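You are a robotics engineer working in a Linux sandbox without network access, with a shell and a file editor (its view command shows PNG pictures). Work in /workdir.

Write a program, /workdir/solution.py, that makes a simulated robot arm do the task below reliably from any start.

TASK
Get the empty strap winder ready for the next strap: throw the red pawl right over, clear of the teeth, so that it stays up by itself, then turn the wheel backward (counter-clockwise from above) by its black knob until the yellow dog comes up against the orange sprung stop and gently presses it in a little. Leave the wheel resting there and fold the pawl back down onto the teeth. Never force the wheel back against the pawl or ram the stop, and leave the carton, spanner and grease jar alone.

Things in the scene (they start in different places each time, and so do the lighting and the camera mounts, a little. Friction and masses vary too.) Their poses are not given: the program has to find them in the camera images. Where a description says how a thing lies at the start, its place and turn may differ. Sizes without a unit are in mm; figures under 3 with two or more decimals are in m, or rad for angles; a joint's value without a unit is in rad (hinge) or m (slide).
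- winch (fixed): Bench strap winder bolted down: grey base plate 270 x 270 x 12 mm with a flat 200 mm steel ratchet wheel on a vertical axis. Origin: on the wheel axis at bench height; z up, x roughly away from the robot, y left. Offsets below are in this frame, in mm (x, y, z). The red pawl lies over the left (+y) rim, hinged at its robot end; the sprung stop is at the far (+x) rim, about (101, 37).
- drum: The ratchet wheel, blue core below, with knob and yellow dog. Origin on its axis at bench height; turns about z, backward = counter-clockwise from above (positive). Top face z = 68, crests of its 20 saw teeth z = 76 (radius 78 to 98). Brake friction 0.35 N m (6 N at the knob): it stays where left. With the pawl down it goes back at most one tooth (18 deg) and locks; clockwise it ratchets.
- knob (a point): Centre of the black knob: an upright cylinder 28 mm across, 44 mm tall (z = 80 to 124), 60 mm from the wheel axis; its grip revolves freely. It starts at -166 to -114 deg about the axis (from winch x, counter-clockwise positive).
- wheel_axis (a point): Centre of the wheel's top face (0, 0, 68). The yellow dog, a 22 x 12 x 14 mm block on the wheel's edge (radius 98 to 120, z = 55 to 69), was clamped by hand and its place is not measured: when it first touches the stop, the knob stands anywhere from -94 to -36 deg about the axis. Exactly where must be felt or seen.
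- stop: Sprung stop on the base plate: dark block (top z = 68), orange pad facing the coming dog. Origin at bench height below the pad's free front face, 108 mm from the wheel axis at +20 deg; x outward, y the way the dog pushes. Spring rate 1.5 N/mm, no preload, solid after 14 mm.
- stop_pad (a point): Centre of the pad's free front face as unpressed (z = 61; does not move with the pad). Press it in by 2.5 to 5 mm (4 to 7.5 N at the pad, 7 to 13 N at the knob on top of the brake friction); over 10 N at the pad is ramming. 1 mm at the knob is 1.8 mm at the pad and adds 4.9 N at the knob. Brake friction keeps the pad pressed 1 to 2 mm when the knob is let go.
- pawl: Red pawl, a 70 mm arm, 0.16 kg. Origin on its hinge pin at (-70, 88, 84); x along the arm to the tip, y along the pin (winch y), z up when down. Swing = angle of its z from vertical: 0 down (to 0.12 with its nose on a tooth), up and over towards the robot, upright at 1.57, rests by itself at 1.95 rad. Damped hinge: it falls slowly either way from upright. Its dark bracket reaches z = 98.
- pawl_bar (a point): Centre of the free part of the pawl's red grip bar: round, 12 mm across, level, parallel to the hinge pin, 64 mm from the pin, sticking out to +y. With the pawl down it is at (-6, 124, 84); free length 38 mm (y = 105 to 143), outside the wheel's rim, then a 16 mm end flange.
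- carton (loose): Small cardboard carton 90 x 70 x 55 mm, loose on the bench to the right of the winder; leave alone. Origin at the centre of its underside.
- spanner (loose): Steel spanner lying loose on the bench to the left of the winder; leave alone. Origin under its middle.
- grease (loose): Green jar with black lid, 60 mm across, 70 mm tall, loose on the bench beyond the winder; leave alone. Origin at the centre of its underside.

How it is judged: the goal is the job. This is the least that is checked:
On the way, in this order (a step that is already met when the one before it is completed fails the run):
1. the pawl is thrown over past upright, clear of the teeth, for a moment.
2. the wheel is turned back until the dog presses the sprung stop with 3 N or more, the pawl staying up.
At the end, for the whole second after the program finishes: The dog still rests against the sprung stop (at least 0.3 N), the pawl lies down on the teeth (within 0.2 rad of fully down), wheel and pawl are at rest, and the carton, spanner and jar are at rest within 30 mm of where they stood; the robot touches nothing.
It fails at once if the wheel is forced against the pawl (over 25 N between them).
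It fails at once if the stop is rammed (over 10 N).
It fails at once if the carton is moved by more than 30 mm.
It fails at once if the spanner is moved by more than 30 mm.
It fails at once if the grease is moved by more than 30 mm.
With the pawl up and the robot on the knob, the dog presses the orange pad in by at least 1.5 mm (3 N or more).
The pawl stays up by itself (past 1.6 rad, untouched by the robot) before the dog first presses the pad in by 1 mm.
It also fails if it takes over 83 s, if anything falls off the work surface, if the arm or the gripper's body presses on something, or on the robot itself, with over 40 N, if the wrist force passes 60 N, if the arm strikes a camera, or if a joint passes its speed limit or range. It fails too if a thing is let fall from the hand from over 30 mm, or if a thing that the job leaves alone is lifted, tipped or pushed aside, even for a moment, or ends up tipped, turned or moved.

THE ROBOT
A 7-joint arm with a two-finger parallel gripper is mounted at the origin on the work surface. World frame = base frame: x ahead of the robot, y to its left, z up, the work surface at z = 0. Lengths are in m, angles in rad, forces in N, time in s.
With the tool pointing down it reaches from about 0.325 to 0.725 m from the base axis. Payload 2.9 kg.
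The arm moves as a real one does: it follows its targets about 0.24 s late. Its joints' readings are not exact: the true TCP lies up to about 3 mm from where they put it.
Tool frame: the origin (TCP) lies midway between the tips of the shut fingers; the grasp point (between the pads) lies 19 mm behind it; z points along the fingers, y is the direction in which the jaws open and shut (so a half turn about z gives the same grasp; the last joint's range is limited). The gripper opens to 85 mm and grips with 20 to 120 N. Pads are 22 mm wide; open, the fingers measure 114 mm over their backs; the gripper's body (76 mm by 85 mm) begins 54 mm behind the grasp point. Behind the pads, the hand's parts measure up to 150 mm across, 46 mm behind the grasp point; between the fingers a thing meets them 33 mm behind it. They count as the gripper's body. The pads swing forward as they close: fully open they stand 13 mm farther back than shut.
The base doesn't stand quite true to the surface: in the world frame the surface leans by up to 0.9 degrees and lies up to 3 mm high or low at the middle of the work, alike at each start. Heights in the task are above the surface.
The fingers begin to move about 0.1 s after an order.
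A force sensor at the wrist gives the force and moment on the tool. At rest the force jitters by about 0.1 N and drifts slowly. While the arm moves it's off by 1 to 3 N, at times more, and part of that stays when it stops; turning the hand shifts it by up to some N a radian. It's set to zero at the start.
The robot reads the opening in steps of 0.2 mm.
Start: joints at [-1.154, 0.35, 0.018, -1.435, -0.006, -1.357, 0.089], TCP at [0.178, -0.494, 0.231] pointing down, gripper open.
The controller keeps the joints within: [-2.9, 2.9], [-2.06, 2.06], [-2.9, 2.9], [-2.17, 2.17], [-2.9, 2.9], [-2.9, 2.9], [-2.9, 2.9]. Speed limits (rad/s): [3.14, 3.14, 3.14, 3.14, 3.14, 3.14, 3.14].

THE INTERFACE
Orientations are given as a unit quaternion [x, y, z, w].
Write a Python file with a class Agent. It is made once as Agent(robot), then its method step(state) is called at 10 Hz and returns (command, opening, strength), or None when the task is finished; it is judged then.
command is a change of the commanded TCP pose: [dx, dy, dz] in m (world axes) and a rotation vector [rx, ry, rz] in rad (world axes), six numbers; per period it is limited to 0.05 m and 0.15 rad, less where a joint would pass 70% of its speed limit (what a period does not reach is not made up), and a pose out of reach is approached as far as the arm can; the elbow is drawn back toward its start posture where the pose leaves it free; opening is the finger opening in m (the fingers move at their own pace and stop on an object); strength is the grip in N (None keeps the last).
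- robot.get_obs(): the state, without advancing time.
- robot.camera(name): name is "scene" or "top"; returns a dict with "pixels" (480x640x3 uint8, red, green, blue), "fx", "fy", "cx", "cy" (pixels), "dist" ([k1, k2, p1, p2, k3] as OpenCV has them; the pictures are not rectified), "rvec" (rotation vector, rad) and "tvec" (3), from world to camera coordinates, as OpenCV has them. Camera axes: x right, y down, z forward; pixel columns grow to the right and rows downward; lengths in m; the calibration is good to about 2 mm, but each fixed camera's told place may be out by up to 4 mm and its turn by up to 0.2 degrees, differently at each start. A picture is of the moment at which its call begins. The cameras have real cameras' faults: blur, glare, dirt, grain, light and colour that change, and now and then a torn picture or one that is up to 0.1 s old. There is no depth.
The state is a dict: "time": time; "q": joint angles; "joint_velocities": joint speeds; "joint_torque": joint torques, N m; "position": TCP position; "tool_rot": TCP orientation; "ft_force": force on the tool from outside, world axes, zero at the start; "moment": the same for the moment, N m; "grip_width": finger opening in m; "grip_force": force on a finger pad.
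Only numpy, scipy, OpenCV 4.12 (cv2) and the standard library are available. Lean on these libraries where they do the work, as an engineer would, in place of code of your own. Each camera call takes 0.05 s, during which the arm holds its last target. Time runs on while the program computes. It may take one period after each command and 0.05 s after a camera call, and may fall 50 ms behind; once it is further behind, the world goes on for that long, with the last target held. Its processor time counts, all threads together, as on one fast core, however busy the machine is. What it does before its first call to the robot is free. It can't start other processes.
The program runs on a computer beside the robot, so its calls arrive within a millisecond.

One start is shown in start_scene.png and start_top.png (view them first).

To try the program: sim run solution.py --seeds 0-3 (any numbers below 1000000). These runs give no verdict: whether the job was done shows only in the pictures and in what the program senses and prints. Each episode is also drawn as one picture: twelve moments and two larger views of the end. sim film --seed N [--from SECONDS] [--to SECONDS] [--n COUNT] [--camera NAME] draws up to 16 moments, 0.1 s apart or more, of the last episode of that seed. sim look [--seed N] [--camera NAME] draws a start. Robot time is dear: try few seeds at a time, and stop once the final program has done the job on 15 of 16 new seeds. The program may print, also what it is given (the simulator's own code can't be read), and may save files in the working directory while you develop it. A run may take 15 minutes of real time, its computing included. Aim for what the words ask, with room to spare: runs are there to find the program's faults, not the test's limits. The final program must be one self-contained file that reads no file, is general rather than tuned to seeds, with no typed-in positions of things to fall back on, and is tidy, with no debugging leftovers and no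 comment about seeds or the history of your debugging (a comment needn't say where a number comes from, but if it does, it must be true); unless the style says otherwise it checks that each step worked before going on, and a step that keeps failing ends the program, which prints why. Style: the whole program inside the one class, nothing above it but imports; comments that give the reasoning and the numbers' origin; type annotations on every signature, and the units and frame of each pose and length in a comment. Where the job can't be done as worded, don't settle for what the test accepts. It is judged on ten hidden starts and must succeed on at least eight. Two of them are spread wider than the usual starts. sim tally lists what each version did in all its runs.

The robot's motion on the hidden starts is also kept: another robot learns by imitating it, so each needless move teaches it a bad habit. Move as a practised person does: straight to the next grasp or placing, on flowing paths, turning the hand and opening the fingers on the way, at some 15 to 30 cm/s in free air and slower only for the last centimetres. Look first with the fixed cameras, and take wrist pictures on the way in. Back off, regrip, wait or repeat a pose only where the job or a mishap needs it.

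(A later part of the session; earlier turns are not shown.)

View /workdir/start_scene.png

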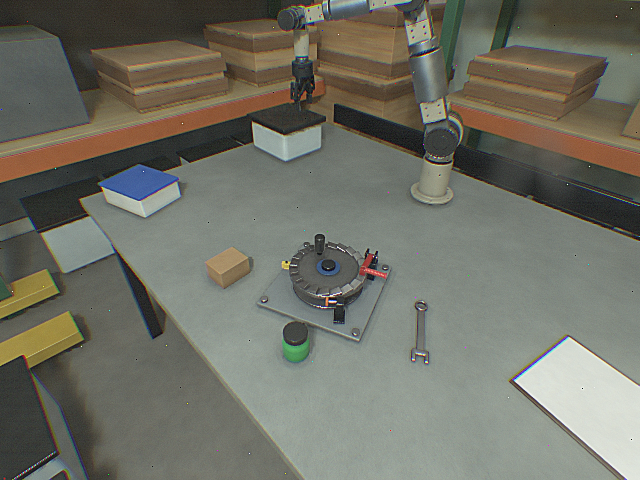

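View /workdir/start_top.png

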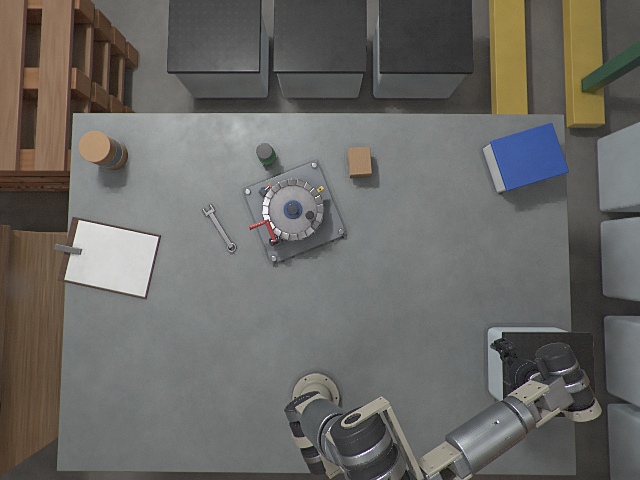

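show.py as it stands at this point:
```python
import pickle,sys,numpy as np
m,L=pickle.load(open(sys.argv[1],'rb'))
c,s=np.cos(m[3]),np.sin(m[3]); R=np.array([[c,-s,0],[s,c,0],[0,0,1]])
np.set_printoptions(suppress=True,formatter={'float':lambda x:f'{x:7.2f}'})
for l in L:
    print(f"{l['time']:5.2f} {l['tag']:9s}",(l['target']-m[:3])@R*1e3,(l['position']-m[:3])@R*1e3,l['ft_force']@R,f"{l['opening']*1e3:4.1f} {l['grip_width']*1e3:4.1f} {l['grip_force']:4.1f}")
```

```bash
cd /workdir; cat > solution.py <<'E'
from collections.abc import Iterator, Sequence
from itertools import product
from typing import Any

import cv2
import numpy as np
from scipy.interpolate import BSpline
from scipy.optimize import least_squares
from scipy.spatial.transform import Rotation


class Agent:
    """Throws the winder's pawl over, turns the wheel back onto its stop, folds the pawl down.

    A model of the winder is fitted to both fixed cameras. The hand then points straight down
    with its jaws along winch x for the whole job, which suits both the pawl's bar (it lies
    along winch y) and the freely revolving knob. The arm is soft and has a few mm of slack,
    so while it holds something its progress is taken from its readings, not from its targets.

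    Units are m, rad, N and s unless a comment says otherwise. The winch frame has its origin
    on the wheel's axis at bench height, x away from the robot, y left, z up.
    """

    Order = tuple[np.ndarray, float, float]  # TCP change (world; m, rad), opening (m), grip (N)
    View = dict[str, Any]  # a camera's calibration and its colour maps

    # A model is a vector: the winch's origin (world, m), its yaw (world, rad), the pawl's
    # swing (rad), and the angles of knob and dog about the wheel's axis (winch frame, rad).
    YAW, SWING, KNOB, DOG = 3, 4, 5, 6

    # The winder, from the task's description (winch frame; m, rad, N).
    PIN = np.array([-0.070, 0.088, 0.084])  # the pawl's hinge pin
    BAR_RADIUS = 0.064  # from the pin to the grip bar
    BAR_WIDTH = 0.012
    SWING_DOWN = 0.06  # the middle of 0 to 0.12, the pawl lying on the teeth
    SWING_UP = 1.95
    KNOB_RADIUS = 0.060  # from the wheel's axis to the knob
    KNOB_WIDTH = 0.028
    STOP_ANGLE = np.radians(20.0)
    DOG_TOUCH = STOP_ANGLE - 0.006 / 0.108  # less half the dog's width at the pad's radius
    BRAKE = 6.0  # nominal brake friction at the knob

    # The robot, from the task's description.
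    PERIOD = 0.1  # s
    START_TARGET = np.array([0.178, -0.494, 0.231])  # world, m; the readings start 8 mm off it
    GRIP = 20.0  # N, the least: the bar has to turn between the pads

    # Where and how to take hold (winch frame, m).
    BAR_Y = 0.123  # leaves the 22 mm pads 9 mm to the flange and 12 mm to the wheel's rim
    BAR_DEPTH = 0.021  # bar behind the TCP; deep, as it rolls towards the tips while it turns
    KNOB_Z = 0.090  # TCP height: 34 mm of pad on the knob, 14 mm above the teeth
    TRAVEL_Z = 0.185  # TCP height that clears the raised pawl (155 mm) and the knob (124 mm)
    CLEARANCE = 0.012  # from each open pad to its thing: twice the cameras' and arm's error

    # Motion and feel.
    FREE_SPEED = 0.28  # m/s
    TURN_SPEED = 0.055  # m/s at the knob, clear of the stop
    FEEL_SPEED = 0.007  # m/s at the knob, near the stop
    FEEL_ZONE = 0.005  # m at the knob (5 deg) before the contact that the cameras predict
    PRESS = 10.0  # N at the knob over the brake: the middle of the 7 to 13 asked for
    GIVE = 8e-5  # m per N per period; stable with 4 N/mm of stiffness and 3 periods of lag
    BUMP = 18.0  # N: more than this in free air is a collision
    JAM = 30.0  # N: more than this on the pawl is a jam
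    ATTEMPTS = 3

    def __init__(self, robot: Any) -> None:
        self.robot = robot
        self.state: dict[str, Any] = {}
        self.model = np.zeros(7)
        self.trim = {"top": np.zeros(2), "scene": np.zeros(2)}  # mounting errors, pixels
        self.target = self.START_TARGET.copy()  # commanded TCP (world, m)
        self.heading = 0.0  # commanded direction of the jaws' axis (world, rad)
        self.opening = 0.085  # commanded finger opening (m)
        self.tare = np.zeros(3)  # the force sensor's offset (world, N)
        self.script = self._job()

    def step(self, state: dict[str, Any]) -> Order | None:
        self.state = state
        return next(self.script, None)

    # ------------------------------------------------------------------ the job

    def _job(self) -> Iterator[Order]:
        """Do the steps in order; after a fault, look again and go on from what is seen."""
        jaws = Rotation.from_quat(self.state["tool_rot"]).apply([0.0, 1.0, 0.0])
        self.heading = float(np.arctan2(jaws[1], jaws[0]))
        located = pressed = False
        for attempt in range(1, self.ATTEMPTS + 1):
            try:
                if located:
                    yield from self._stand_aside()
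                self._survey(located)
                located = True
                if not pressed:
                    if self.model[self.SWING] < np.pi / 2:
                        yield from self._throw_pawl()
                    yield from self._turn_to_stop()
                    pressed = True
                if self.model[self.SWING] > 0.2:
                    yield from self._fold_pawl()
                print("Done: the dog rests on the stop and the pawl is down.")
                return
            except RuntimeError as fault:
                print(f"Attempt {attempt} failed: {fault}.")
                if located:
                    yield from self._withdraw(self.KNOB_WIDTH)
        print(f"Giving up after {self.ATTEMPTS} attempts.")

    def _throw_pawl(self) -> Iterator[Order]:
        """Carry the pawl by its bar to just short of its rest and let it settle there."""
        swing = self.model[self.SWING]
        bar = self._bar_pose(swing)
        yield from self._reach(bar, self.BAR_WIDTH)
        yield from self._grip(self.BAR_WIDTH)
        # The pads centre the hand on the bar, which shows the cameras' error along winch x.
        self.model[:3] += self._axes()[:, 0] * (self._tcp() - bar)[0]
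        yield from self._swing(swing, self.SWING_UP - 0.05)
        yield from self._release(self.KNOB_WIDTH)
        self.model[self.SWING] = self.SWING_UP

    def _turn_to_stop(self) -> Iterator[Order]:
        """Turn the wheel back by its knob, press the pad in, and leave the wheel resting."""
        yield from self._reach(self._knob_pose(self.model[self.KNOB]), self.KNOB_WIDTH)
        self._confirm_pawl(self.SWING_UP, "the pawl did not stay up")
        yield from self._grip(self.KNOB_WIDTH)
        tangent = yield from self._press()
        # Let go under full load, the pad would fling the wheel off it. Unloaded gradually,
        # the wheel follows the hand back until the brake holds it, the pad still pressed.
        for _ in range(12):
            if -self._force() @ tangent < 0.6 * self.BRAKE:
                break
            lead = (self._aim() - self._tcp()) @ tangent
            yield self._send(self._aim() - tangent * np.clip(0.4 * lead, 0.0003, 0.004))
        yield from self._release(self.KNOB_WIDTH)

    def _fold_pawl(self) -> Iterator[Order]:
        """Carry the pawl down, stopping a few mm above the teeth so as not to press on them."""
        yield from self._reach(self._bar_pose(self.SWING_UP), self.BAR_WIDTH)
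        yield from self._grip(self.BAR_WIDTH)
        yield from self._swing(self.SWING_UP, 0.17)
        yield from self._withdraw(self.BAR_WIDTH)
        self._confirm_pawl(self.SWING_DOWN, "the pawl is not down on the teeth")

    # ------------------------------------------------------------------ moving what is held

    def _swing(self, start: float, end: float) -> Iterator[Order]:
        """Carry the held bar round the pin from swing `start` to `end` (rad), at about 7 cm/s."""
        shift = self._tcp() - self._bar_pose(start)  # true arc less modelled arc (winch, m)
        pivot = self._bar_pose(0.0) - [self.BAR_RADIUS, 0.0, 0.0]  # the TCP's (winch, m)
        plan = start + (end - start) * self._progress(abs(end - start) / 1.1, 0.6)
        for swing in np.r_[plan, np.full(10, end)]:
            x, _, z = self._tcp() - shift - pivot
            actual = np.arctan2(z, x)
            if abs(actual - end) < 0.06:
                return
            force = self._force()
            if np.linalg.norm(force) > self.JAM:
                raise RuntimeError(f"the pawl jammed at {actual:.2f} rad")
            if self.state["grip_width"] < 0.5 * self.BAR_WIDTH:
                raise RuntimeError("the pawl's bar slipped out of the fingers")
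            shift += self._give(force, np.array([-np.sin(actual), 0.0, np.cos(actual)]))
            yield self._send(self._bar_pose(swing) + shift)
        if abs(actual - end) > 0.25:
            raise RuntimeError(f"the pawl stuck at {actual:.2f} rad")

    def _press(self) -> Iterator[Order]:
        """Turn the held knob until the pad pushes back; return the last tangent (winch frame).

        Travel is the knob's arc length (m) from where it was gripped.
        """
        start = self.model[self.KNOB]
        shift = self._tcp() - self._knob_pose(start)  # true arc less modelled arc (winch, m)
        contact = self.KNOB_RADIUS * (self.DOG_TOUCH - self.model[self.DOG])
        steps: list[float] = []  # the travel ordered in each period
        felt: list[tuple[float, float]] = []  # travel and push (N) while the wheel turns
        speed = 0.0
        while True:
            x, y, _ = self._tcp() - shift
            angle = np.arctan2(x, -y) - np.pi / 2  # no wrap on the knob's side of the wheel
            tangent = np.array([-np.sin(angle), np.cos(angle), 0.0])
            travel = self.KNOB_RADIUS * (angle - start)
            force = self._force()
            push = -force @ tangent
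            if travel > 0.001:
                felt.append((travel, push))
            # A full press takes 2.8 mm at the knob, so the push of 3 mm ago and earlier is
            # the brake's friction and the sensor's offset alone.
            free = [f for s, f in felt if s < travel - 0.003][-7:]
            spring = push - (np.median(free) if len(free) >= 3 else self.BRAKE)
            if spring > self.PRESS - 1.5:  # the orders under way add the rest
                break
            if travel > contact + 3 * self.FEEL_ZONE:
                raise RuntimeError("no stop was felt where the cameras saw it")
            if sum(steps) - travel > 0.05 or self.state["grip_width"] < 0.5 * self.KNOB_WIDTH:
                raise RuntimeError("the wheel does not follow the hand")
            # The last four orders are still under way, so they count as travelled.
            left = contact - self.FEEL_ZONE - travel - sum(steps[-4:])
            speed = min(np.clip(left / 0.3, self.FEEL_SPEED, self.TURN_SPEED), speed + 0.02)
            if left < 0.0 or spring > 5.0:
                # Arm and spring in series give about 1.4 N/mm: close the gap in some 0.7 s.
                speed = min(speed, (self.PRESS - spring) / (1400.0 * 0.7))
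            steps.append(speed * self.PERIOD)
            shift += self._give(force, tangent)
            yield self._send(self._knob_pose(start + sum(steps) / self.KNOB_RADIUS) + shift)
        if travel < contact - 2 * self.FEEL_ZONE:
            raise RuntimeError("the wheel is blocked short of the stop")
        for _ in range(3):
            yield self._send(self._aim())
        return tangent

    def _give(self, force: np.ndarray, tangent: np.ndarray) -> np.ndarray:
        """The move (m) that yields to the force (N) across an arc's tangent; all winch frame."""
        across = force - tangent * (force @ tangent)
        size = np.linalg.norm(across)
        return self.GIVE * across * max(0.0, 1.0 - 1.5 / max(size, 1e-6))  # 1.5 N may be offset

    # ------------------------------------------------------------------ moving in free air

    def _reach(self, goal: np.ndarray, width: float) -> Iterator[Order]:
        """Go up, across and down in one curve to straddle a thing `width` (m) wide at `goal`.

        `goal` is the TCP's position (winch frame, m).
        """
        here = self._aim()
        above = np.r_[goal[:2], self.TRAVEL_Z]
        if here[2] < self.TRAVEL_Z:
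            via = np.r_[here[:2], self.TRAVEL_Z]
        else:
            # A long straight line may cut inside the arm's reach (0.325 m): bow it outwards.
            middle = (self.target + self.model[:3] + self._axes() @ above) / 2
            middle[:2] *= max(1.0, 0.40 / np.linalg.norm(middle[:2]))
            via = self._to_winch(middle)
        self.opening = width + 2 * self.CLEARANCE
        yield from self._glide([via, above, goal])
        for _ in range(15):
            if abs(self._tcp()[2] - goal[2]) < 0.006:
                break
            yield self._send(goal)
        miss = np.linalg.norm(self._tcp() - goal)
        if miss > 2 * self.CLEARANCE:
            raise RuntimeError(f"the hand stopped {1000 * miss:.0f} mm from its goal")

    def _glide(self, points: Sequence[np.ndarray], guarded: bool = True) -> Iterator[Order]:
        """Follow a spline with these control points (winch frame, m), lining up the jaws."""
        corners = np.vstack([self._aim(), *points])
        knots = np.r_[0.0, 0.0, np.linspace(0.0, 1.0, len(corners) - 1), 1.0, 1.0]
        path = BSpline(knots, corners, 2)(np.linspace(0.0, 1.0, 200))
        length = np.r_[0.0, np.cumsum(np.linalg.norm(np.diff(path, axis=0), axis=1))]
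        heading = self.heading
        turn = (self.model[self.YAW] - heading + np.pi / 2) % np.pi - np.pi / 2
        for share in self._progress(length[-1] / self.FREE_SPEED, 0.6):
            if guarded and np.linalg.norm(self._force()) > self.BUMP:
                raise RuntimeError("the hand bumped into something")
            point = np.array([np.interp(share * length[-1], length, axis) for axis in path.T])
            yield self._send(point, heading + turn * min(1.0, share / 0.8))

    def _grip(self, width: float) -> Iterator[Order]:
        """Close on a thing `width` (m) wide, gently for the last mm so that the hand centres."""
        self.tare = self.state["ft_force"].copy()
        for gap in (0.012, 0.008, 0.004, *[-0.004] * 10):  # m
            self.opening = width + gap
            yield self._send(self._aim() + [self.GIVE * self._force()[0], 0.0, 0.0])
            if gap < 0.0 and self.state["grip_force"] > 0.7 * self.GRIP:
                if abs(self.state["grip_width"] - width) < 0.005:
                    return
                break
        raise RuntimeError(
            f"the fingers closed to {1000 * self.state['grip_width']:.0f} mm"
            f" on a thing {1000 * width:.0f} mm wide"
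        )

    def _release(self, width: float) -> Iterator[Order]:
        """Open clear of a thing `width` (m) wide and wait until the pads are off what they held."""
        self.opening = width + 2 * self.CLEARANCE
        for _ in range(10):
            yield self._send(self._aim())
            if self.state["grip_force"] < 1.0:
                return

    def _withdraw(self, width: float) -> Iterator[Order]:
        """Let go of a thing `width` (m) wide and rise straight up until clear of the winder."""
        yield from self._release(width)
        here = self._aim()
        top = np.r_[here[:2], max(here[2], self.TRAVEL_Z) + 0.001]
        yield from self._glide([(here + top) / 2, top], guarded=False)
        for _ in range(4):  # the arm's lag
            yield self._send(top)

    def _stand_aside(self) -> Iterator[Order]:
        """Move 0.6 rad round the robot's base from the winder, out of both cameras' way."""
        aside = self._to_winch(self._turn(-0.6) @ self.model[:3] + [0.0, 0.0, self.TRAVEL_Z + 0.02])
        yield from self._glide([(self._aim() + aside) / 2, aside])
        for _ in range(6):
            yield self._send(aside)

    def _progress(self, cruise: float, ramp: float) -> np.ndarray:
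        """Shares of a move, one per period: `cruise` s at full speed, eased over `ramp` s."""
        count = int(np.ceil((cruise + ramp) / self.PERIOD))
        times = (np.arange(count) + 0.5) * self.PERIOD
        speed = np.sin(np.pi / 2 * np.minimum(1.0, np.minimum(times, times[::-1]) / ramp)) ** 2
        return np.cumsum(speed) / speed.sum()

    def _send(self, point: np.ndarray, heading: float | None = None) -> Order:
        """The order for a TCP at `point` (winch frame, m), jaws along `heading` (world, rad)."""
        target = self.model[:3] + self._axes() @ point
        turn = 0.0 if heading is None else heading - self.heading
        command = np.r_[target - self.target, 0.0, 0.0, turn]
        self.target = target
        self.heading += turn
        return command, self.opening, self.GRIP

    # ------------------------------------------------------------------ frames

    @staticmethod
    def _turn(angle: float) -> np.ndarray:
        """The matrix of a turn by `angle` (rad) about z."""
        return cv2.Rodrigues(np.array([0.0, 0.0, angle]))[0]

    def _axes(self) -> np.ndarray:
        """The winch frame's axes, as columns, in the world frame."""
        return self._turn(self.model[self.YAW])

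    def _to_winch(self, point: np.ndarray) -> np.ndarray:
        """A world point (m) in the winch frame (m)."""
        return (point - self.model[:3]) @ self._axes()

    def _tcp(self) -> np.ndarray:
        """The TCP as read (winch frame, m)."""
        return self._to_winch(self.state["position"])

    def _aim(self) -> np.ndarray:
        """The TCP as commanded (winch frame, m)."""
        return self._to_winch(self.target)

    def _force(self) -> np.ndarray:
        """The force on the tool (winch frame, N)."""
        return (self.state["ft_force"] - self.tare) @ self._axes()

    def _bar_pose(self, swing: float) -> np.ndarray:
        """The TCP (winch frame, m) that holds the pawl's bar at this swing (rad)."""
        bar = self.PIN + self.BAR_RADIUS * np.array([np.cos(swing), 0.0, np.sin(swing)])
        return np.array([bar[0], self.BAR_Y, bar[2] - self.BAR_DEPTH])

    def _knob_pose(self, angle: float) -> np.ndarray:
        """The TCP (winch frame, m) that holds the knob at this angle (winch frame, rad)."""
        return self._turn(angle) @ [self.KNOB_RADIUS, 0.0, self.KNOB_Z]

    # ------------------------------------------------------------------ seeing

    def _survey(self, located: bool) -> None:
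        """Fit the model to both cameras; if `located`, the winch's place is roughly known."""
        views = [self._look(name, 3) for name in self.trim]
        if located:
            model = self._scan(views, "pawl", self.model, self.SWING, [self.SWING_DOWN, self.SWING_UP])
        else:
            model = self._find_pawl(views)
        model, _ = self._fit(views, model, ("pawl", "hub", "pad"), 6)
        # The task's ranges, widened by 15 deg: the knob starts at -166 to -114 deg and ends by
        # -36 deg, so the dog lies up to 130 deg before the stop.
        knobs = np.radians(np.arange(-181.0, -21.0 if located else -99.0, 2.5))
        dogs = self.DOG_TOUCH + np.radians(np.arange(-145.0, 5.0, 2.5))
        model = self._scan(views, "knob", model, self.KNOB, knobs)
        model = self._scan(views, "dog", model, self.DOG, dogs)
        model, seen = self._fit(views, model, ("pawl", "hub", "pad", "knob", "dog"), 3)
        missing = {"pawl", "hub", "knob", "dog"} - seen
        if missing:
            raise RuntimeError(f"the cameras do not show the {' or the '.join(sorted(missing))}")
        if model[self.SWING] < np.pi / 2:
            model[self.SWING] = np.clip(model[self.SWING], 0.0, 0.12)
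        self.model = model

    def _confirm_pawl(self, swing: float, fault: str) -> None:
        """Raise `fault` unless the pawl is seen at `swing` (rad); a picture may be torn or old."""
        swings = np.linspace(self.SWING_DOWN, self.SWING_UP, 8)  # 0.27 rad apart
        for name in ("scene", "top", "scene", "scene"):
            view = self._look(name, 1)
            model = self._scan([view], "pawl", self.model, self.SWING, swings, 2)
            if abs(model[self.SWING] - swing) < 0.1 and self._match(view, "pawl", model, 2)[0] > 0.5:
                return
        raise RuntimeError(fault)

    def _look(self, name: str, count: int) -> View:
        """Take the median of `count` pictures (against grain and tears); map each part's colour."""
        shots = [self.robot.camera(name) for _ in range(count)]
        view = dict(shots[0], name=name)
        image = np.float32(np.median([shot["pixels"] for shot in shots], axis=0))
        # The grey bench fills the middle of both pictures and serves as the white balance.
        grey = np.median(image[160:400:4, 200:480:4].reshape(-1, 3), axis=0)
        red, green, blue = cv2.split(image / np.maximum(grey, 1.0))
        view["matrix"] = np.array(
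            [[view["fx"], 0.0, view["cx"]], [0.0, view["fy"], view["cy"]], [0.0, 0.0, 1.0]]
        )
        view["eye"] = -Rotation.from_rotvec(view["rvec"]).inv().apply(view["tvec"])  # world, m
        view["maps"] = {
            "pawl": np.maximum(red - green - np.abs(green - blue), 0.0),
            "hub": blue - red,
            "pad": np.maximum(red - blue, 0.0),
            "dog": np.maximum(np.minimum(red, green) - blue - np.abs(red - green), 0.0),
            "knob": -np.log(green + 0.1),
        }
        return view

    def _project(self, view: View, points: np.ndarray) -> np.ndarray:
        """The pixels at which world points (m) appear."""
        pixels, _ = cv2.projectPoints(
            points.reshape(-1, 3), view["rvec"], view["tvec"], view["matrix"], view["dist"]
        )
        return pixels.reshape(-1, 2) + self.trim[view["name"]]

    def _find_pawl(self, views: Sequence[View]) -> np.ndarray:
        """A rough model, from the red L of the lowered pawl on a plan of the arm's workspace."""
        cell, half = 0.004, 40  # m; cells from the wheel's axis to the search kernel's edge
        xs, ys = np.arange(0.2, 0.9, cell), np.arange(-0.55, 0.55, cell)  # world, m
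        plan = np.stack(np.meshgrid(xs, ys, [self.PIN[2]], indexing="ij"), axis=-1)
        # Only what is red at the pawl's height falls on the same cell from both cameras.
        redness = np.ones(plan.shape[:2], np.float32)
        for view in views:
            pixels = np.float32(self._project(view, plan)).reshape(len(xs), len(ys), 2)
            blurred = cv2.GaussianBlur(view["maps"]["pawl"], (0, 0), 1.0)
            redness *= np.sqrt(cv2.remap(blurred, pixels, None, cv2.INTER_LINEAR))
        elbow = self.PIN + [self.BAR_RADIUS, 0.0, 0.0]  # winch frame, m; the bar runs 55 mm on
        spine = np.vstack([np.linspace(elbow, end, 16) for end in (self.PIN, elbow + [0, 0.055, 0])])
        found = []
        for yaw in np.radians(np.arange(-88.0, 89.0, 4.0)):
            kernel = np.zeros((2 * half + 1, 2 * half + 1), np.float32)
            rows, columns, _ = np.round(spine @ self._turn(yaw).T / cell).astype(int).T + half
            np.add.at(kernel, (rows, columns), 1.0)
            _, score, _, (column, row) = cv2.minMaxLoc(cv2.filter2D(redness, -1, kernel))
            found.append((score, xs[row], ys[column], yaw))
        _, x, y, yaw = max(found)
        return np.array([x, y, 0.0, yaw, self.SWING_DOWN, 0.0, 0.0])

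    def _scan(
        self,
        views: Sequence[View],
        part: str,
        model: np.ndarray,
        index: int,
        angles: Sequence[float],
        reach: int = 1,
    ) -> np.ndarray:
        """The model with entry `index` set to the angle (rad) at which the part matches best."""
        trials = np.tile(model, (len(angles), 1))
        trials[:, index] = angles
        scores = [sum(self._match(view, part, trial, reach)[0] for view in views) for trial in trials]
        return trials[np.argmax(scores)]

    def _fit(
        self, views: Sequence[View], model: np.ndarray, parts: Sequence[str], reach: int
    ) -> tuple[np.ndarray, set[str]]:
        """Adjust the model and the cameras' trim to the parts found within `reach` pixels.

        Returns the new model and the parts that were seen where it puts them.
        """
        sightings = []
        for (camera, view), part in product(enumerate(views), parts):
            score, shift = self._match(view, part, model, reach)
            if score > 0.5:  # glare may wash a part out in one camera
                # Taken as good to 0.15 pixel for a perfect match and to 0.65 for the poorest.
                sightings.append((camera, part, self._centre(view, part, model) + shift, 1.15 - score))
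        trim = np.concatenate([self.trim[view["name"]] for view in views])
        swing = self.SWING_DOWN if model[self.SWING] < np.pi / 2 else self.SWING_UP

        def residuals(unknowns: np.ndarray) -> np.ndarray:
            trial, retrim = unknowns[:7], unknowns[7:].reshape(-1, 2)
            misses = [
                (self._centre(views[camera], part, trial) + retrim[camera] - pixel) / error
                for camera, part, pixel, error in sightings
            ]
            # Priors: a mount is out by about a pixel (3 mm), the bench's height by 2.5 mm, the
            # swing by 0.05 rad; and, weakly, what is not seen stays as it was.
            priors = [trial[2] / 0.0025, (trial[self.SWING] - swing) / 0.05]
            return np.concatenate([*misses, trim + retrim.ravel(), priors, trial - model])

        scales = [0.003] * 3 + [0.03] * 4 + [1.0] * len(trim)  # each is about a pixel's worth
        guess = np.r_[model, np.zeros_like(trim)]
        fit = least_squares(residuals, guess, x_scale=scales, loss="soft_l1", ftol=1e-3, max_nfev=12)
        for view, retrim in zip(views, fit.x[7:].reshape(-1, 2)):
            self.trim[view["name"]] += retrim
        misses = np.linalg.norm(fit.fun[: 2 * len(sightings)].reshape(-1, 2), axis=1)
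        seen = {part for (_, part, _, error), miss in zip(sightings, misses) if miss * error < 2.0}
        return fit.x[:7], seen

    def _match(self, view: View, part: str, model: np.ndarray, reach: int) -> tuple[float, np.ndarray]:
        """Slide the part's drawn outline over its colour map by up to `reach` pixels.

        Returns the best correlation and the shift (pixels) that gives it.
        """
        shown, screens = self._solids(part, model)
        distance = np.linalg.norm(shown[0].mean(axis=0) - view["eye"])
        screens = [s for s in screens if np.linalg.norm(s.mean(axis=0) - view["eye"]) < distance]
        outlines = [self._project(view, solid) for solid in shown + screens]
        extent = np.vstack(outlines[: len(shown)])
        low = np.floor(extent.min(axis=0)).astype(int) - 3  # with a rim of background
        high = np.ceil(extent.max(axis=0)).astype(int) + 4
        colour = view["maps"][part]
        if np.any(low < reach) or np.any(high + reach > colour.shape[::-1]):
            return 0.0, np.zeros(2)
        fine = 8  # the parts are only a few pixels wide, so they are drawn finer and shrunk
        canvas = np.zeros((high - low)[::-1] * fine, np.float32)
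        for number, outline in enumerate(outlines):
            corners = np.round((outline - low + 0.5) * fine - 0.5).astype(np.int32)
            cv2.fillConvexPoly(canvas, cv2.convexHull(corners), float(number < len(shown)))
        template = cv2.resize(canvas, None, fx=1 / fine, fy=1 / fine, interpolation=cv2.INTER_AREA)
        window = colour[low[1] - reach : high[1] + reach, low[0] - reach : high[0] + reach]
        scores = cv2.matchTemplate(window, cv2.GaussianBlur(template, (0, 0), 0.6), cv2.TM_CCOEFF_NORMED)
        _, best, _, (u, v) = cv2.minMaxLoc(scores)
        shift = np.array([u, v], float) - reach
        if 0 < u < 2 * reach and 0 < v < 2 * reach:  # a parabola gives the fraction of a pixel
            before, peak, after = np.transpose([scores[v, u - 1 : u + 2], scores[v - 1 : v + 2, u]])
            shift += 0.5 * (after - before) / np.maximum(2 * peak - before - after, 1e-6)
        return best, shift

    def _centre(self, view: View, part: str, model: np.ndarray) -> np.ndarray:
        """The pixel at which the model puts the middle of a part."""
        return self._project(view, np.vstack(self._solids(part, model)[0]).mean(axis=0))[0]

    def _solids(self, part: str, model: np.ndarray) -> tuple[list[np.ndarray], list[np.ndarray]]:
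        """Corners (world, m) of the convex solids that make up a part, and of those that may hide it.

        The sizes (mm) are the task's; those it does not give were read off the cameras' pictures.
        """
        box, cylinder = self._box, self._cylinder
        screens = []
        if part == "pawl":  # arm, nose, bar and flange, in the pawl's frame
            solids = [box((-4, 70), (-7, 7), (-5, 5)), box((60, 70), (-7, 7), (-12, 5))]
            for rod in (cylinder(6, (0, 55)), cylinder(8, (55, 58))):
                solids.append(rod[:, [0, 2, 1]] + [self.BAR_RADIUS, 0.0, 0.0])
            lift = cv2.Rodrigues(np.array([0.0, -model[self.SWING], 0.0]))[0]
            shown = [solid @ lift.T + self.PIN for solid in solids]
        elif part == "hub":  # the blue ring on the wheel's face, with its dark cap
            shown, screens = [cylinder(30, (68, 69))], [cylinder(18, (69, 80))]
        elif part == "knob":  # grip and stem
            foot = self._turn(model[self.KNOB]) @ [self.KNOB_RADIUS, 0.0, 0.0]
            shown = [cylinder(13.5, (80, 123)) + foot, cylinder(7, (68, 80)) + foot]
        elif part == "dog":
            shown = [box((100, 120), (-6, 6), (55, 69)) @ self._turn(model[self.DOG]).T]
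            screens = [cylinder(99, (60, 72))]  # the wheel
        else:
            shown = [box((100, 116), (0, 4), (54, 68)) @ self._turn(self.STOP_ANGLE).T]
            screens = [cylinder(99, (60, 72))]
        axes, origin = self._turn(model[self.YAW]), model[:3]
        return [s @ axes.T + origin for s in shown], [s @ axes.T + origin for s in screens]

    @staticmethod
    def _box(x: Sequence[float], y: Sequence[float], z: Sequence[float]) -> np.ndarray:
        """Corners (m) of a box with these limits (mm)."""
        return np.array(list(product(x, y, z))) / 1000.0

    @staticmethod
    def _cylinder(radius: float, z: Sequence[float]) -> np.ndarray:
        """Rim points (m) of a cylinder about z with this radius and these ends (mm)."""
        angles = np.linspace(0.0, 2 * np.pi, 20, endpoint=False)
        rim = radius * np.c_[np.cos(angles), np.sin(angles)]
        return np.vstack([np.c_[rim, np.full(len(rim), end)] for end in z]) / 1000.0
E
cat > dbg.tail <<'E'

import pickle,time
Base=Agent
class Agent(Base):
    def __init__(self, robot):
        super().__init__(robot); self.log=[]; self.m0=None; self.pics=[]
    def _look(self,name,count):
        v=super()._look(name,count); self.pics.append({k:x for k,x in v.items() if k!='maps'}); return v
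    def step(self,state):
        out=super().step(state)
        if self.m0 is None: self.m0=self.model.copy()
        g=self.script; names=[]
        while g is not None and hasattr(g,'gi_code'): names.append(g.gi_code.co_name); g=g.gi_yieldfrom
        self.log.append(dict(state,target=self.target.copy(),opening=self.opening,tag=names[-1],top=names[min(1,len(names)-1)],tare=self.tare.copy()))
        if out is None:
            end={n:[self.robot.camera(n) for _ in range(5)] for n in ('top','scene')}
            nm='data/r_%d_%d.pkl'%(round(self.m0[0]*100),round(np.degrees(self.m0[3])))
            pickle.dump((self.m0,self.log,self.pics,end,self.model,self.trim),open(nm,'wb')); print(nm)
        return out
E
sed -i 's/^m,L=pickle.load(open(sys.argv\[1\],.rb.))/m,L=pickle.load(open(sys.argv[1],"rb"))[:2]/' show.py
cat solution.py dbg.tail > dbg.py; sim run dbg.py --seeds 0; python3 show.py $(ls -t data/r_*.pkl | head -1) | tail -n +33
```

```text
seed 0: ran (23.56 s, 0.36 s of it while the program computed)
  peaks (forces smoothed over 0.04 s; joint_speed as a share of its limit): {'wrist_N': 18.53, 'joint_speed': 0.24}
  printed:
    Done: the dog rests on the stop and the pawl is down.
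    data/r_56_14.pkl
seed 0 drawn, picture: /workdir/pics/film_14_0.png
1 run
 3.86 _glide    [  -6.50  122.45   79.51] [ -32.94   90.82  145.04] [   0.54    0.22    0.78] 36.0 36.1  0.0
 3.96 _glide    [  -6.08  122.95   69.47] [ -22.96  105.11  125.96] [  -0.03    0.98    0.25] 36.0 36.1  0.0
 4.06 _glide    [  -6.03  123.00   65.49] [ -15.96  115.58  107.25] [   0.03    0.06    1.25] 36.0 36.1  0.0
 4.16 _glide    [  -6.03  123.00   65.03] [ -10.44  120.38   92.58] [  -0.32   -1.20    0.03] 36.0 36.1  0.0
 4.26 _reach    [  -6.03  123.00   65.03] [  -6.95  121.76   81.58] [   0.25   -0.43    1.08] 36.0 36.1  0.0
 4.36 _reach    [  -6.03  123.00   65.03] [  -6.23  120.48   73.92] [  -0.80    0.55   -0.22] 36.0 36.1  0.0
 4.46 _grip     [  -6.03  123.00   65.03] [  -5.59  118.59   69.80] [   0.20    0.14    0.26] 24.0 36.1  0.0
 4.56 _grip     [  -6.04  123.00   65.03] [  -6.11  117.15   67.21] [   0.13    0.40    0.36] 20.0 36.1  0.0
 4.66 _grip     [  -6.07  123.00   65.03] [  -7.17  118.90   65.50] [  -0.21   -0.18    0.51] 16.0 24.4  0.0
 4.76 _grip     [  -6.12  123.00   65.03] [  -8.31  120.73   64.31] [  -0.40   -0.22    0.68]  8.0 20.1  0.0
 4.86 _grip     [  -5.96  123.00   65.03] [  -6.70  120.90   64.78] [   2.23   -2.02   -0.20]  8.0 16.0  1.3
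 4.96 _swing    [  -4.42  120.72   65.71] [  -4.65  120.81   65.59] [   4.46   -1.47   -0.09]  8.0 11.2 24.8
 5.06 _swing    [  -4.27  120.59   66.75] [  -4.64  120.82   65.51] [   3.85   -2.42   -0.11]  8.0 11.2 24.8
 5.16 _swing    [  -4.32  120.48   69.35] [  -4.64  120.84   65.47] [   3.12   -2.13   -0.69]  8.0 11.2 24.7
 5.26 _swing    [  -4.74  120.38   73.75] [  -4.67  120.85   65.83] [   3.09   -1.95   -1.04]  8.0 11.2 24.7
 5.36 _swing    [  -5.86  120.31   79.63] [  -4.75  120.86   66.84] [   3.03   -1.59   -2.37]  8.0 11.2 24.5
 5.46 _swing    [  -7.79  120.22   86.23] [  -4.89  120.88   68.09] [   3.78   -1.71   -3.96]  8.0 11.2 24.4
 5.56 _swing    [ -10.31  120.14   92.69] [  -5.19  120.90   70.02] [   6.13   -1.23   -3.73]  8.0 11.2 24.4
 5.66 _swing    [ -13.58  120.07   98.82] [  -6.01  120.90   74.99] [   5.76   -1.17   -3.79]  8.0 11.2 24.0
 5.76 _swing    [ -17.52  119.98  104.54] [  -7.44  120.92   80.90] [   5.72   -1.42   -2.57]  8.0 11.2 23.8
 5.86 _swing    [ -22.08  119.91  109.79] [  -9.52  120.94   87.16] [   5.75   -1.20   -1.85]  8.0 11.2 23.6
 5.96 _swing    [ -27.28  119.84  114.46] [ -12.30  120.97   93.60] [   4.65   -1.44   -2.01]  8.0 11.2 23.2
 6.06 _swing    [ -33.10  119.74  118.42] [ -16.13  121.04  100.50] [   1.52   -2.45   -3.74]  8.0 11.2 22.7
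 6.16 _swing    [ -39.34  119.67  121.72] [ -20.46  121.04  106.65] [   1.05   -1.83   -3.37]  8.0 11.2 22.3
 6.26 _swing    [ -45.90  119.60  124.30] [ -25.31  121.03  112.19] [   1.41   -1.76   -3.49]  8.0 11.2 22.1
 6.36 _swing    [ -52.67  119.59  126.21] [ -30.52  121.02  117.03] [   2.89   -1.22   -2.51]  8.0 11.2 21.8
 6.46 _swing    [ -59.60  119.59  127.37] [ -36.00  121.03  121.17] [   4.07   -1.22   -0.89]  8.0 11.2 21.7
 6.56 _swing    [ -66.56  119.51  127.91] [ -41.79  121.04  124.69] [   4.42   -1.38    2.29]  8.0 11.2 21.7
 6.66 _swing    [ -73.37  119.36  127.86] [ -47.83  121.06  127.60] [   6.86   -2.45    3.99]  8.0 11.2 21.7
 6.76 _swing    [ -79.19  119.28  127.54] [ -54.70  121.00  130.08] [   6.08   -1.05    8.49]  8.0 11.2 21.7
 6.86 _swing    [ -83.46  119.19  126.96] [ -62.12  120.99  130.98] [   5.00   -1.21    7.10]  8.0 11.2 21.7
 6.96 _swing    [ -85.97  119.13  126.45] [ -69.44  120.98  130.64] [   3.38   -1.03    4.92]  8.0 11.2 21.8
 7.06 _swing    [ -86.97  119.08  126.28] [ -75.68  120.97  129.67] [   3.16   -0.85    4.03]  8.0 11.2 22.0
 7.16 _swing    [ -87.12  119.07  126.38] [ -80.65  120.98  128.44] [   3.43   -0.22    4.43]  8.0 11.2 22.2
 7.26 _release  [ -87.12  119.07  126.38] [ -84.03  120.98  127.38] [   3.20   -0.54    2.64] 52.0 11.2 22.3
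 7.36 _release  [ -87.12  119.07  126.38] [ -85.90  120.96  126.75] [   3.02   -0.23    2.64] 52.0 11.2 22.3
 7.46 _glide    [ -87.12  119.06  126.85] [ -88.80  120.44  125.59] [  -0.55    0.07    0.59] 52.0 24.4  0.0
 7.56 _glide    [ -87.07  118.94  130.81] [ -88.65  119.80  125.72] [   0.09    0.01    0.82] 52.0 39.4  0.0
 7.66 _glide    [ -86.64  117.61  140.73] [ -88.56  119.58  125.78] [  -0.03    0.01    0.68] 52.0 51.7  0.0
 7.76 _glide    [ -84.58  111.39  156.35] [ -88.69  119.31  126.57] [   0.51    0.30    0.46] 52.0 52.1  0.0
 7.86 _glide    [ -79.31   95.45  171.93] [ -89.31  118.56  130.75] [   0.04    0.08    0.77] 52.0 52.1  0.0
 7.96 _glide    [ -71.51   71.89  181.22] [ -87.43  116.97  140.50] [  -0.54    0.38    0.33] 52.0 52.1  0.0
 8.06 _glide    [ -63.09   46.44  184.68] [ -84.17  114.24  153.10] [  -0.50    0.59    0.44] 52.0 52.1  0.0
 8.16 _glide    [ -54.60   20.76  184.34] [ -78.83  101.35  165.37] [  -1.27    0.21    0.41] 52.0 52.1  0.0
 8.26 _glide    [ -46.33   -4.25  178.50] [ -71.48   82.30  177.32] [   0.37   -0.37    1.43] 52.0 52.1  0.0
 8.36 _glide    [ -39.10  -26.10  164.57] [ -63.67   60.04  183.17] [  -1.20   -1.40    1.46] 52.0 52.1  0.0
 8.46 _glide    [ -34.21  -40.88  143.20] [ -55.36   36.22  184.16] [  -1.06    0.18    1.79] 52.0 52.1  0.0
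 8.56 _glide    [ -31.96  -47.70  121.30] [ -48.14   12.63  179.34] [  -0.35   -0.94    1.39] 52.0 52.1  0.0
 8.66 _glide    [ -31.21  -49.95  104.44] [ -42.07  -10.00  167.78] [  -0.28   -2.06    0.24] 52.0 52.1  0.0
 8.76 _glide    [ -31.05  -50.44   94.42] [ -38.49  -30.26  151.52] [   0.79   -1.23    0.67] 52.0 52.1  0.0
 8.86 _glide    [ -31.04  -50.48   90.46] [ -31.88  -39.13  135.75] [  -0.87   -0.12   -0.10] 52.0 52.1  0.0
 8.96 _glide    [ -31.03  -50.49   90.00] [ -29.15  -43.36  120.67] [  -0.69   -0.91    0.49] 52.0 52.1  0.0
 9.06 _reach    [ -31.03  -50.49   90.00] [ -29.38  -47.47  108.02] [  -1.25   -1.01    0.56] 52.0 52.1  0.0
 9.16 _reach    [ -31.03  -50.49   90.00] [ -29.90  -48.82   99.68] [   0.06   -0.02    0.63] 52.0 52.1  0.0
 9.26 _grip     [ -31.03  -50.49   90.00] [ -30.42  -49.92   95.15] [  -0.21   -0.12    0.77] 40.0 52.1  0.0
 9.41 _grip     [ -31.05  -50.49   90.00] [ -30.95  -50.78   92.14] [  -0.35   -0.01    1.04] 36.0 52.1  0.0
 9.51 _grip     [ -31.05  -50.49   90.00] [ -31.21  -51.12   91.29] [  -0.30   -0.00    0.57] 32.0 40.4  0.0
 9.61 _grip     [ -31.04  -50.49   90.00] [ -31.24  -50.91   90.80] [   0.00   -0.33    1.06] 24.0 36.1  0.0
 9.71 _grip     [ -31.05  -50.49   90.00] [ -31.14  -50.43   90.51] [  -0.35   -0.21    0.65] 24.0 32.0  0.0
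 9.81 _press    [ -30.22  -51.41   90.87] [ -31.88  -50.30   90.60] [  -1.22   -0.93    5.49] 24.0 27.3 23.1
 9.91 _press    [ -26.76  -53.41   91.19] [ -31.86  -50.31   90.59] [  -2.17   -0.51    6.29] 24.0 27.3 23.1
10.01 _press    [ -21.79  -55.74   91.53] [ -31.85  -50.32   90.59] [  -2.93    0.21    6.40] 24.0 27.3 23.2
10.11 _press    [ -16.67  -57.66   92.51] [ -31.81  -50.34   90.46] [  -6.69    1.68   14.56] 24.0 27.3 24.2
10.21 _press    [ -12.42  -58.97   93.57] [ -30.84  -50.95   90.46] [ -10.84    2.67   15.51] 24.0 27.3 24.9
10.31 _press    [ -10.36  -59.53   94.31] [ -27.00  -53.24   90.59] [  -7.98    1.32   11.47] 24.0 27.3 24.5
10.41 _press    [  -9.35  -59.72   94.69] [ -22.32  -55.51   90.73] [  -5.39    1.54    6.95] 24.0 27.3 23.8
10.51 _press    [  -7.98  -59.98   94.89] [ -19.22  -56.74   90.81] [  -5.61    0.69    4.78] 24.0 27.3 23.7
10.61 _press    [  -5.94  -60.25   94.96] [ -17.28  -57.42   90.87] [  -6.23    0.64    3.06] 24.0 27.3 23.8
10.71 _press    [  -3.61  -60.45   94.97] [ -15.72  -57.90   90.91] [  -6.33    0.55    2.04] 24.0 27.3 23.8
10.81 _press    [  -1.85  -60.53   94.97] [ -14.22  -58.32   90.94] [  -7.11    0.43    1.35] 24.0 27.3 23.9
10.91 _press    [  -0.96  -60.56   94.97] [ -12.41  -58.79   90.98] [  -6.56    0.14    0.85] 24.0 27.3 24.0
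11.01 _press    [  -0.26  -60.56   94.97] [ -10.37  -59.24   91.01] [  -6.31   -0.12    0.28] 24.0 27.3 24.0
11.11 _press    [   0.44  -60.57   94.97] [  -8.67  -59.55   91.04] [  -6.20   -0.58   -0.10] 24.0 27.3 23.9
11.21 _press    [   1.14  -60.56   94.97] [  -7.51  -59.73   91.06] [  -6.45   -0.13   -0.03] 24.0 27.3 23.9
11.31 _press    [   1.84  -60.55   94.97] [  -6.63  -59.87   91.07] [  -6.72   -0.61    0.27] 24.0 27.3 23.9
11.41 _press    [   2.54  -60.53   94.96] [  -5.81  -59.97   91.08] [  -6.49   -0.83    0.01] 24.0 27.3 23.9
11.51 _press    [   3.24  -60.49   94.96] [  -5.07  -60.06   91.09] [  -6.48   -0.66   -0.02] 24.0 27.3 23.9
11.61 _press    [   3.93  -60.45   94.96] [  -4.36  -60.13   91.10] [  -6.66   -0.75    0.35] 24.0 27.3 23.9
11.71 _press    [   4.63  -60.40   94.96] [  -3.65  -60.20   91.11] [  -6.51   -0.88    0.45] 24.0 27.3 23.9
11.81 _press    [   5.33  -60.35   94.96] [  -2.95  -60.25   91.12] [  -6.47   -1.00    0.38] 24.0 27.3 23.9
11.91 _press    [   6.03  -60.28   94.96] [  -2.25  -60.30   91.13] [  -6.19   -1.15    0.46] 24.0 27.3 23.9
12.01 _press    [   6.72  -60.21   94.96] [  -1.56  -60.34   91.14] [  -6.34   -1.33    0.07] 24.0 27.3 23.9
12.11 _press    [   7.42  -60.13   94.96] [  -0.86  -60.37   91.15] [  -6.26   -1.31    0.30] 24.0 27.3 23.9
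12.21 _press    [   8.11  -60.04   94.96] [  -0.17  -60.39   91.16] [  -6.38   -1.34    0.41] 24.0 27.3 23.9
12.31 _press    [   8.81  -59.95   94.96] [   0.49  -60.41   91.17] [  -6.36   -1.13    0.36] 24.0 27.3 23.9
12.41 _press    [   9.50  -59.84   94.96] [   1.17  -60.42   91.18] [  -6.55   -0.91    0.32] 24.0 27.3 23.9
12.51 _press    [  10.19  -59.73   94.96] [   1.85  -60.42   91.18] [  -6.25   -0.86    0.28] 24.0 27.3 23.9
12.61 _press    [  10.88  -59.60   94.96] [   2.52  -60.42   91.20] [  -6.26   -0.92    0.44] 24.0 27.3 23.9
12.71 _press    [  11.57  -59.48   94.96] [   3.08  -60.41   91.20] [  -6.75   -1.09    0.74] 24.0 27.3 24.0
12.81 _press    [  12.25  -59.34   94.96] [   3.19  -60.42   91.19] [  -7.98   -0.12    1.68] 24.0 27.3 24.3
12.91 _press    [  12.94  -59.19   94.96] [   3.50  -60.42   91.18] [  -8.84   -0.11    2.08] 24.0 27.3 24.5
13.01 _press    [  13.59  -59.02   95.03] [   3.72  -60.42   91.18] [  -9.84    0.19    2.93] 24.0 27.3 24.8
13.11 _press    [  14.16  -58.82   95.14] [   3.97  -60.42   91.17] [ -10.71    0.88    3.45] 24.0 27.3 25.1
13.21 _press    [  14.62  -58.60   95.30] [   4.20  -60.42   91.16] [ -11.68    1.09    4.03] 24.0 27.3 25.3
13.31 _press    [  15.01  -58.38   95.47] [   4.39  -60.41   91.16] [ -12.56    1.38    4.15] 24.0 27.3 25.6
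13.41 _press    [  15.32  -58.16   95.65] [   4.56  -60.41   91.16] [ -13.29    1.65    4.19] 24.0 27.3 25.8
13.51 _press    [  15.57  -57.92   95.82] [   4.68  -60.41   91.17] [ -13.86    1.99    4.03] 24.0 27.3 25.9
13.61 _press    [  15.80  -57.69   95.97] [   4.76  -60.40   91.18] [ -14.16    2.03    3.65] 24.0 27.3 26.1
13.71 _press    [  15.99  -57.47   96.10] [   4.81  -60.40   91.18] [ -14.45    1.95    3.20] 24.0 27.3 26.1
13.81 _press    [  16.17  -57.26   96.19] [   4.85  -60.39   91.20] [ -14.65    1.98    2.70] 24.0 27.3 26.2
13.91 _press    [  16.34  -57.06   96.26] [   4.88  -60.39   91.20] [ -14.67    1.98    2.33] 24.0 27.3 26.3
14.01 _press    [  16.50  -56.86   96.32] [   4.89  -60.39   91.21] [ -14.80    2.04    1.95] 24.0 27.3 26.3
14.11 _press    [  16.65  -56.67   96.36] [   4.91  -60.39   91.21] [ -14.86    1.96    1.65] 24.0 27.3 26.4
14.21 _press    [  16.79  -56.50   96.38] [   4.95  -60.39   91.22] [ -14.93    1.70    1.43] 24.0 27.3 26.4
14.31 _press    [  16.79  -56.50   96.38] [   4.98  -60.38   91.22] [ -15.12    1.58    1.22] 24.0 27.3 26.5
14.41 _press    [  16.79  -56.50   96.38] [   5.02  -60.38   91.22] [ -15.24    1.43    1.11] 24.0 27.3 26.5
14.51 _press    [  16.79  -56.50   96.38] [   5.04  -60.38   91.23] [ -15.29    1.36    1.12] 24.0 27.3 26.5
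14.61 _turn_to_stop [  12.80  -56.83   96.38] [   5.05  -60.38   91.23] [ -15.41    1.14    1.00] 24.0 27.3 26.6
14.71 _turn_to_stop [   9.61  -57.09   96.38] [   5.07  -60.37   91.23] [ -15.34    1.08    0.93] 24.0 27.3 26.6
14.81 _turn_to_stop [   7.70  -57.24   96.38] [   5.06  -60.37   91.23] [ -15.29    1.14    0.94] 24.0 27.3 26.6
14.91 _turn_to_stop [   6.52  -57.34   96.38] [   4.99  -60.37   91.15] [ -11.65    0.26    5.61] 24.0 27.3 26.8
15.01 _turn_to_stop [   5.80  -57.40   96.38] [   4.96  -60.36   91.17] [  -7.69   -0.81    3.55] 24.0 27.3 25.6
15.11 _turn_to_stop [   5.36  -57.43   96.38] [   4.93  -60.35   91.21] [  -3.80   -1.99    1.71] 24.0 27.3 24.5
15.21 _release  [   5.36  -57.43   96.38] [   4.72  -60.35   91.29] [  -2.34   -3.39   -3.27] 52.0 27.3 23.5
15.31 _release  [   5.36  -57.43   96.38] [   4.48  -60.33   91.41] [  -0.16   -4.88  -11.29] 52.0 27.3 22.3
15.41 _glide    [   5.36  -57.43   96.83] [   6.57  -55.02   94.66] [   0.33    3.20    1.87] 36.0 40.5  0.0
15.51 _glide    [   5.33  -57.38  100.71] [   8.68  -49.94   96.27] [   0.18    2.81    0.85] 36.0 51.9  0.0
15.61 _glide    [   5.02  -56.81  110.48] [   7.88  -54.08   97.01] [   0.03   -0.02    0.79] 36.0 38.7  0.0
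15.71 _glide    [   3.60  -54.18  126.84] [   6.18  -58.24   98.10] [  -0.07   -1.08    1.05] 36.0 36.1  0.0
15.81 _glide    [  -0.61  -46.40  147.52] [   3.60  -56.96  101.06] [  -0.03    0.16    0.50] 36.0 36.1  0.0
15.91 _glide    [  -8.99  -30.91  166.43] [   2.01  -56.61  109.72] [   0.51    0.18   -0.45] 36.0 36.1  0.0
16.01 _glide    [ -20.20  -10.20  178.23] [   0.86  -54.96  124.71] [  -0.58   -0.68    1.36] 36.0 36.1  0.0
16.11 _glide    [ -32.50   12.51  183.73] [  -2.32  -46.43  142.31] [  -0.14   -0.73    1.23] 36.0 36.1  0.0
16.21 _glide    [ -45.06   35.72  184.98] [  -5.57  -32.99  161.15] [   0.48   -1.74    1.11] 36.0 36.1  0.0
16.31 _glide    [ -57.63   58.93  183.45] [ -14.18  -14.36  173.93] [  -0.18   -1.20    1.39] 36.0 36.1  0.0
16.41 _glide    [ -69.97   81.74  178.44] [ -24.86    6.96  181.72] [  -1.10   -0.87    1.96] 36.0 36.1  0.0
16.51 _glide    [ -81.22  102.52  167.85] [ -37.91   29.34  185.34] [  -0.10    0.44    1.83] 36.0 36.1  0.0
16.61 _glide    [ -88.69  116.32  151.86] [ -49.98   51.56  185.26] [  -0.29   -0.35    1.19] 36.0 36.1  0.0
16.71 _glide    [ -91.61  121.72  136.47] [ -61.77   73.14  180.95] [  -0.64    0.85    1.37] 36.0 36.1  0.0
16.81 _glide    [ -92.24  122.89  126.77] [ -72.16   94.22  171.88] [  -0.02    0.07    2.04] 36.0 36.1  0.0
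16.91 _glide    [ -92.30  123.00  122.90] [ -80.02  109.40  159.51] [  -0.03   -0.57    0.55] 36.0 36.1  0.0
17.01 _glide    [ -92.31  123.00  122.45] [ -84.96  118.48  148.50] [  -0.38   -0.50    0.97] 36.0 36.1  0.0
17.11 _reach    [ -92.31  123.00  122.45] [ -87.43  123.39  139.96] [  -0.12    0.70    1.86] 36.0 36.1  0.0
17.21 _reach    [ -92.31  123.00  122.45] [ -89.62  123.88  132.54] [  -0.31   -0.26    0.25] 36.0 36.1  0.0
17.31 _grip     [ -92.31  123.00  122.45] [ -90.85  123.60  127.98] [  -0.75    0.07    0.51] 24.0 36.1  0.0
17.41 _grip     [ -92.27  123.00  122.45] [ -91.48  122.96  125.46] [  -0.33   -0.15    0.42] 20.0 36.1  0.0
17.51 _grip     [ -92.24  123.00  122.45] [ -91.79  122.00  124.12] [  -0.34   -0.15    0.32] 16.0 24.4  0.0
17.61 _grip     [ -92.20  123.00  122.45] [ -91.91  120.76  123.43] [  -0.23    0.27    0.46]  8.0 20.1  0.0
17.71 _grip     [ -92.21  123.00  122.45] [ -92.08  119.67  123.04] [  -0.87   -0.46    0.60]  8.0 16.0  0.0
17.81 _swing    [ -92.67  120.14  122.95] [ -92.76  120.18  122.88] [  -0.43   -1.50    2.19]  8.0 11.2 24.3
17.91 _swing    [ -91.78  120.08  123.38] [ -92.86  120.19  122.81] [  -0.13   -1.60    3.08]  8.0 11.2 24.5
18.01 _swing    [ -89.48  120.01  124.29] [ -92.85  120.20  122.82] [  -0.07   -1.83    3.16]  8.0 11.2 24.4
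18.11 _swing    [ -85.53  119.93  125.73] [ -92.86  120.20  122.77] [  -0.07   -1.37    5.72]  8.0 11.2 24.7
18.21 _swing    [ -80.04  119.86  127.20] [ -92.86  120.20  122.78] [  -1.10   -1.16    5.67]  8.0 11.2 24.7
18.31 _swing    [ -73.67  119.79  128.40] [ -91.99  120.21  123.11] [  -3.74   -1.11    7.27]  8.0 11.2 24.8
18.41 _swing    [ -67.20  119.69  129.14] [ -90.03  120.23  123.85] [  -7.18   -1.31    8.95]  8.0 11.2 25.0
18.51 _swing    [ -60.73  119.60  129.23] [ -86.53  120.24  124.85] [  -8.57   -1.21    9.46]  8.0 11.2 25.2
18.61 _swing    [ -54.24  119.56  128.34] [ -80.50  120.23  125.80] [  -6.53   -0.68    6.40]  8.0 11.2 25.2
18.71 _swing    [ -47.86  119.50  126.58] [ -74.49  120.21  126.15] [  -5.44   -1.08    4.48]  8.0 11.2 25.3
18.81 _swing    [ -41.70  119.47  124.03] [ -68.39  120.22  125.91] [  -4.74   -0.62    3.21]  8.0 11.2 25.5
18.91 _swing    [ -35.84  119.38  120.88] [ -61.43  120.26  125.73] [  -4.08   -2.00    3.78]  8.0 11.2 25.4
19.01 _swing    [ -30.36  119.28  117.06] [ -55.08  120.30  124.12] [  -4.84   -2.52    3.02]  8.0 11.2 25.7
19.11 _swing    [ -25.31  119.19  112.69] [ -48.90  120.31  121.89] [  -4.81   -2.33    3.41]  8.0 11.2 26.1
19.21 _swing    [ -20.76  119.18  107.77] [ -42.98  120.29  119.11] [  -4.73   -1.43    3.15]  8.0 11.2 26.4
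19.31 _swing    [ -16.75  119.15  102.41] [ -36.94  120.29  116.38] [  -4.47   -1.76    3.76]  8.0 11.2 26.3
19.41 _swing    [ -13.32  119.12   96.65] [ -30.45  120.29  112.94] [  -3.83   -1.85    3.07]  8.0 11.2 25.8
19.51 _swing    [ -10.56  119.09   90.68] [ -24.48  120.26  108.71] [  -3.26   -1.68    3.98]  8.0 11.2 25.4
19.61 _swing    [  -8.67  119.09   85.28] [ -19.33  120.23  103.97] [  -2.42   -0.31    3.60]  8.0 11.2 25.1
19.71 _swing    [  -7.59  119.09   81.20] [ -15.14  120.20   98.68] [  -2.52   -0.39    3.92]  8.0 11.2 24.8
19.81 _swing    [  -7.08  119.09   78.77] [ -12.11  120.16   93.11] [  -2.04    0.14    3.68]  8.0 11.2 25.2
19.91 _swing    [  -6.91  119.09   77.81] [  -9.86  120.12   88.09] [  -1.86    0.45    3.99]  8.0 11.2 25.5
20.01 _swing    [  -6.89  119.09   77.70] [  -8.38  120.11   84.07] [  -1.32    0.62    3.76]  8.0 11.2 25.7
20.11 _release  [  -6.89  119.09   77.70] [  -7.50  120.09   81.29] [  -1.02    0.21    3.94] 36.0 11.2 25.8
20.21 _release  [  -6.89  119.09   77.70] [  -7.04  120.08   79.68] [  -1.55    0.59    4.07] 36.0 11.2 25.9
20.31 _glide    [  -6.89  119.09   78.15] [  -5.52  119.93   78.61] [  -0.04    0.16    0.78] 36.0 24.4  0.0
20.41 _glide    [  -6.89  119.09   82.09] [  -5.42  120.05   78.22] [  -0.16    0.15    0.93] 36.0 35.9  0.0
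20.51 _glide    [  -6.89  119.09   92.03] [  -5.43  119.86   78.18] [  -0.23   -0.23    0.80] 36.0 36.1  0.0
20.61 _glide    [  -6.89  119.09  108.93] [  -6.26  119.65   78.44] [   0.03    0.12    0.42] 36.0 36.1  0.0
20.71 _glide    [  -6.89  119.09  131.85] [  -7.36  118.70   80.51] [  -0.04   -0.28   -0.84] 36.0 36.1  0.0
20.81 _glide    [  -6.89  119.09  154.76] [  -7.50  118.60   89.91] [  -0.99   -0.22    0.24] 36.0 36.1  0.0
20.91 _glide    [  -6.89  119.09  171.66] [  -6.76  118.56  105.93] [  -0.27   -0.44   -0.32] 36.0 36.1  0.0
21.01 _glide    [  -6.89  119.09  181.61] [  -6.31  118.28  124.98] [  -0.89    0.56    0.49] 36.0 36.1  0.0
21.11 _glide    [  -6.89  119.09  185.54] [  -5.99  117.54  144.29] [   1.17   -0.24    1.74] 36.0 36.1  0.0
21.21 _glide    [  -6.89  119.09  186.00] [  -5.93  117.78  160.44] [   0.05   -0.68    1.92] 36.0 36.1  0.0
21.31 _withdraw [  -6.89  119.09  186.00] [  -6.24  118.10  171.90] [  -0.59    0.23    0.83] 36.0 36.1  0.0
21.41 _withdraw [  -6.89  119.09  186.00] [  -6.58  118.71  178.89] [  -0.02    0.69    1.27] 36.0 36.1  0.0
21.51 _withdraw [  -6.89  119.09  186.00] [  -6.85  119.00  182.52] [  -0.36    0.29    0.55] 36.0 36.1  0.0
21.61 _withdraw [  -6.89  119.09  186.00] [  -6.98  119.14  184.33] [  -0.13    0.20    0.61] 36.0 36.1  0.0
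21.71 _job      [  -6.89  119.09  186.00] [  -7.02  119.21  185.24] [  -0.26   -0.01    0.54] 36.0 36.1  0.0
```

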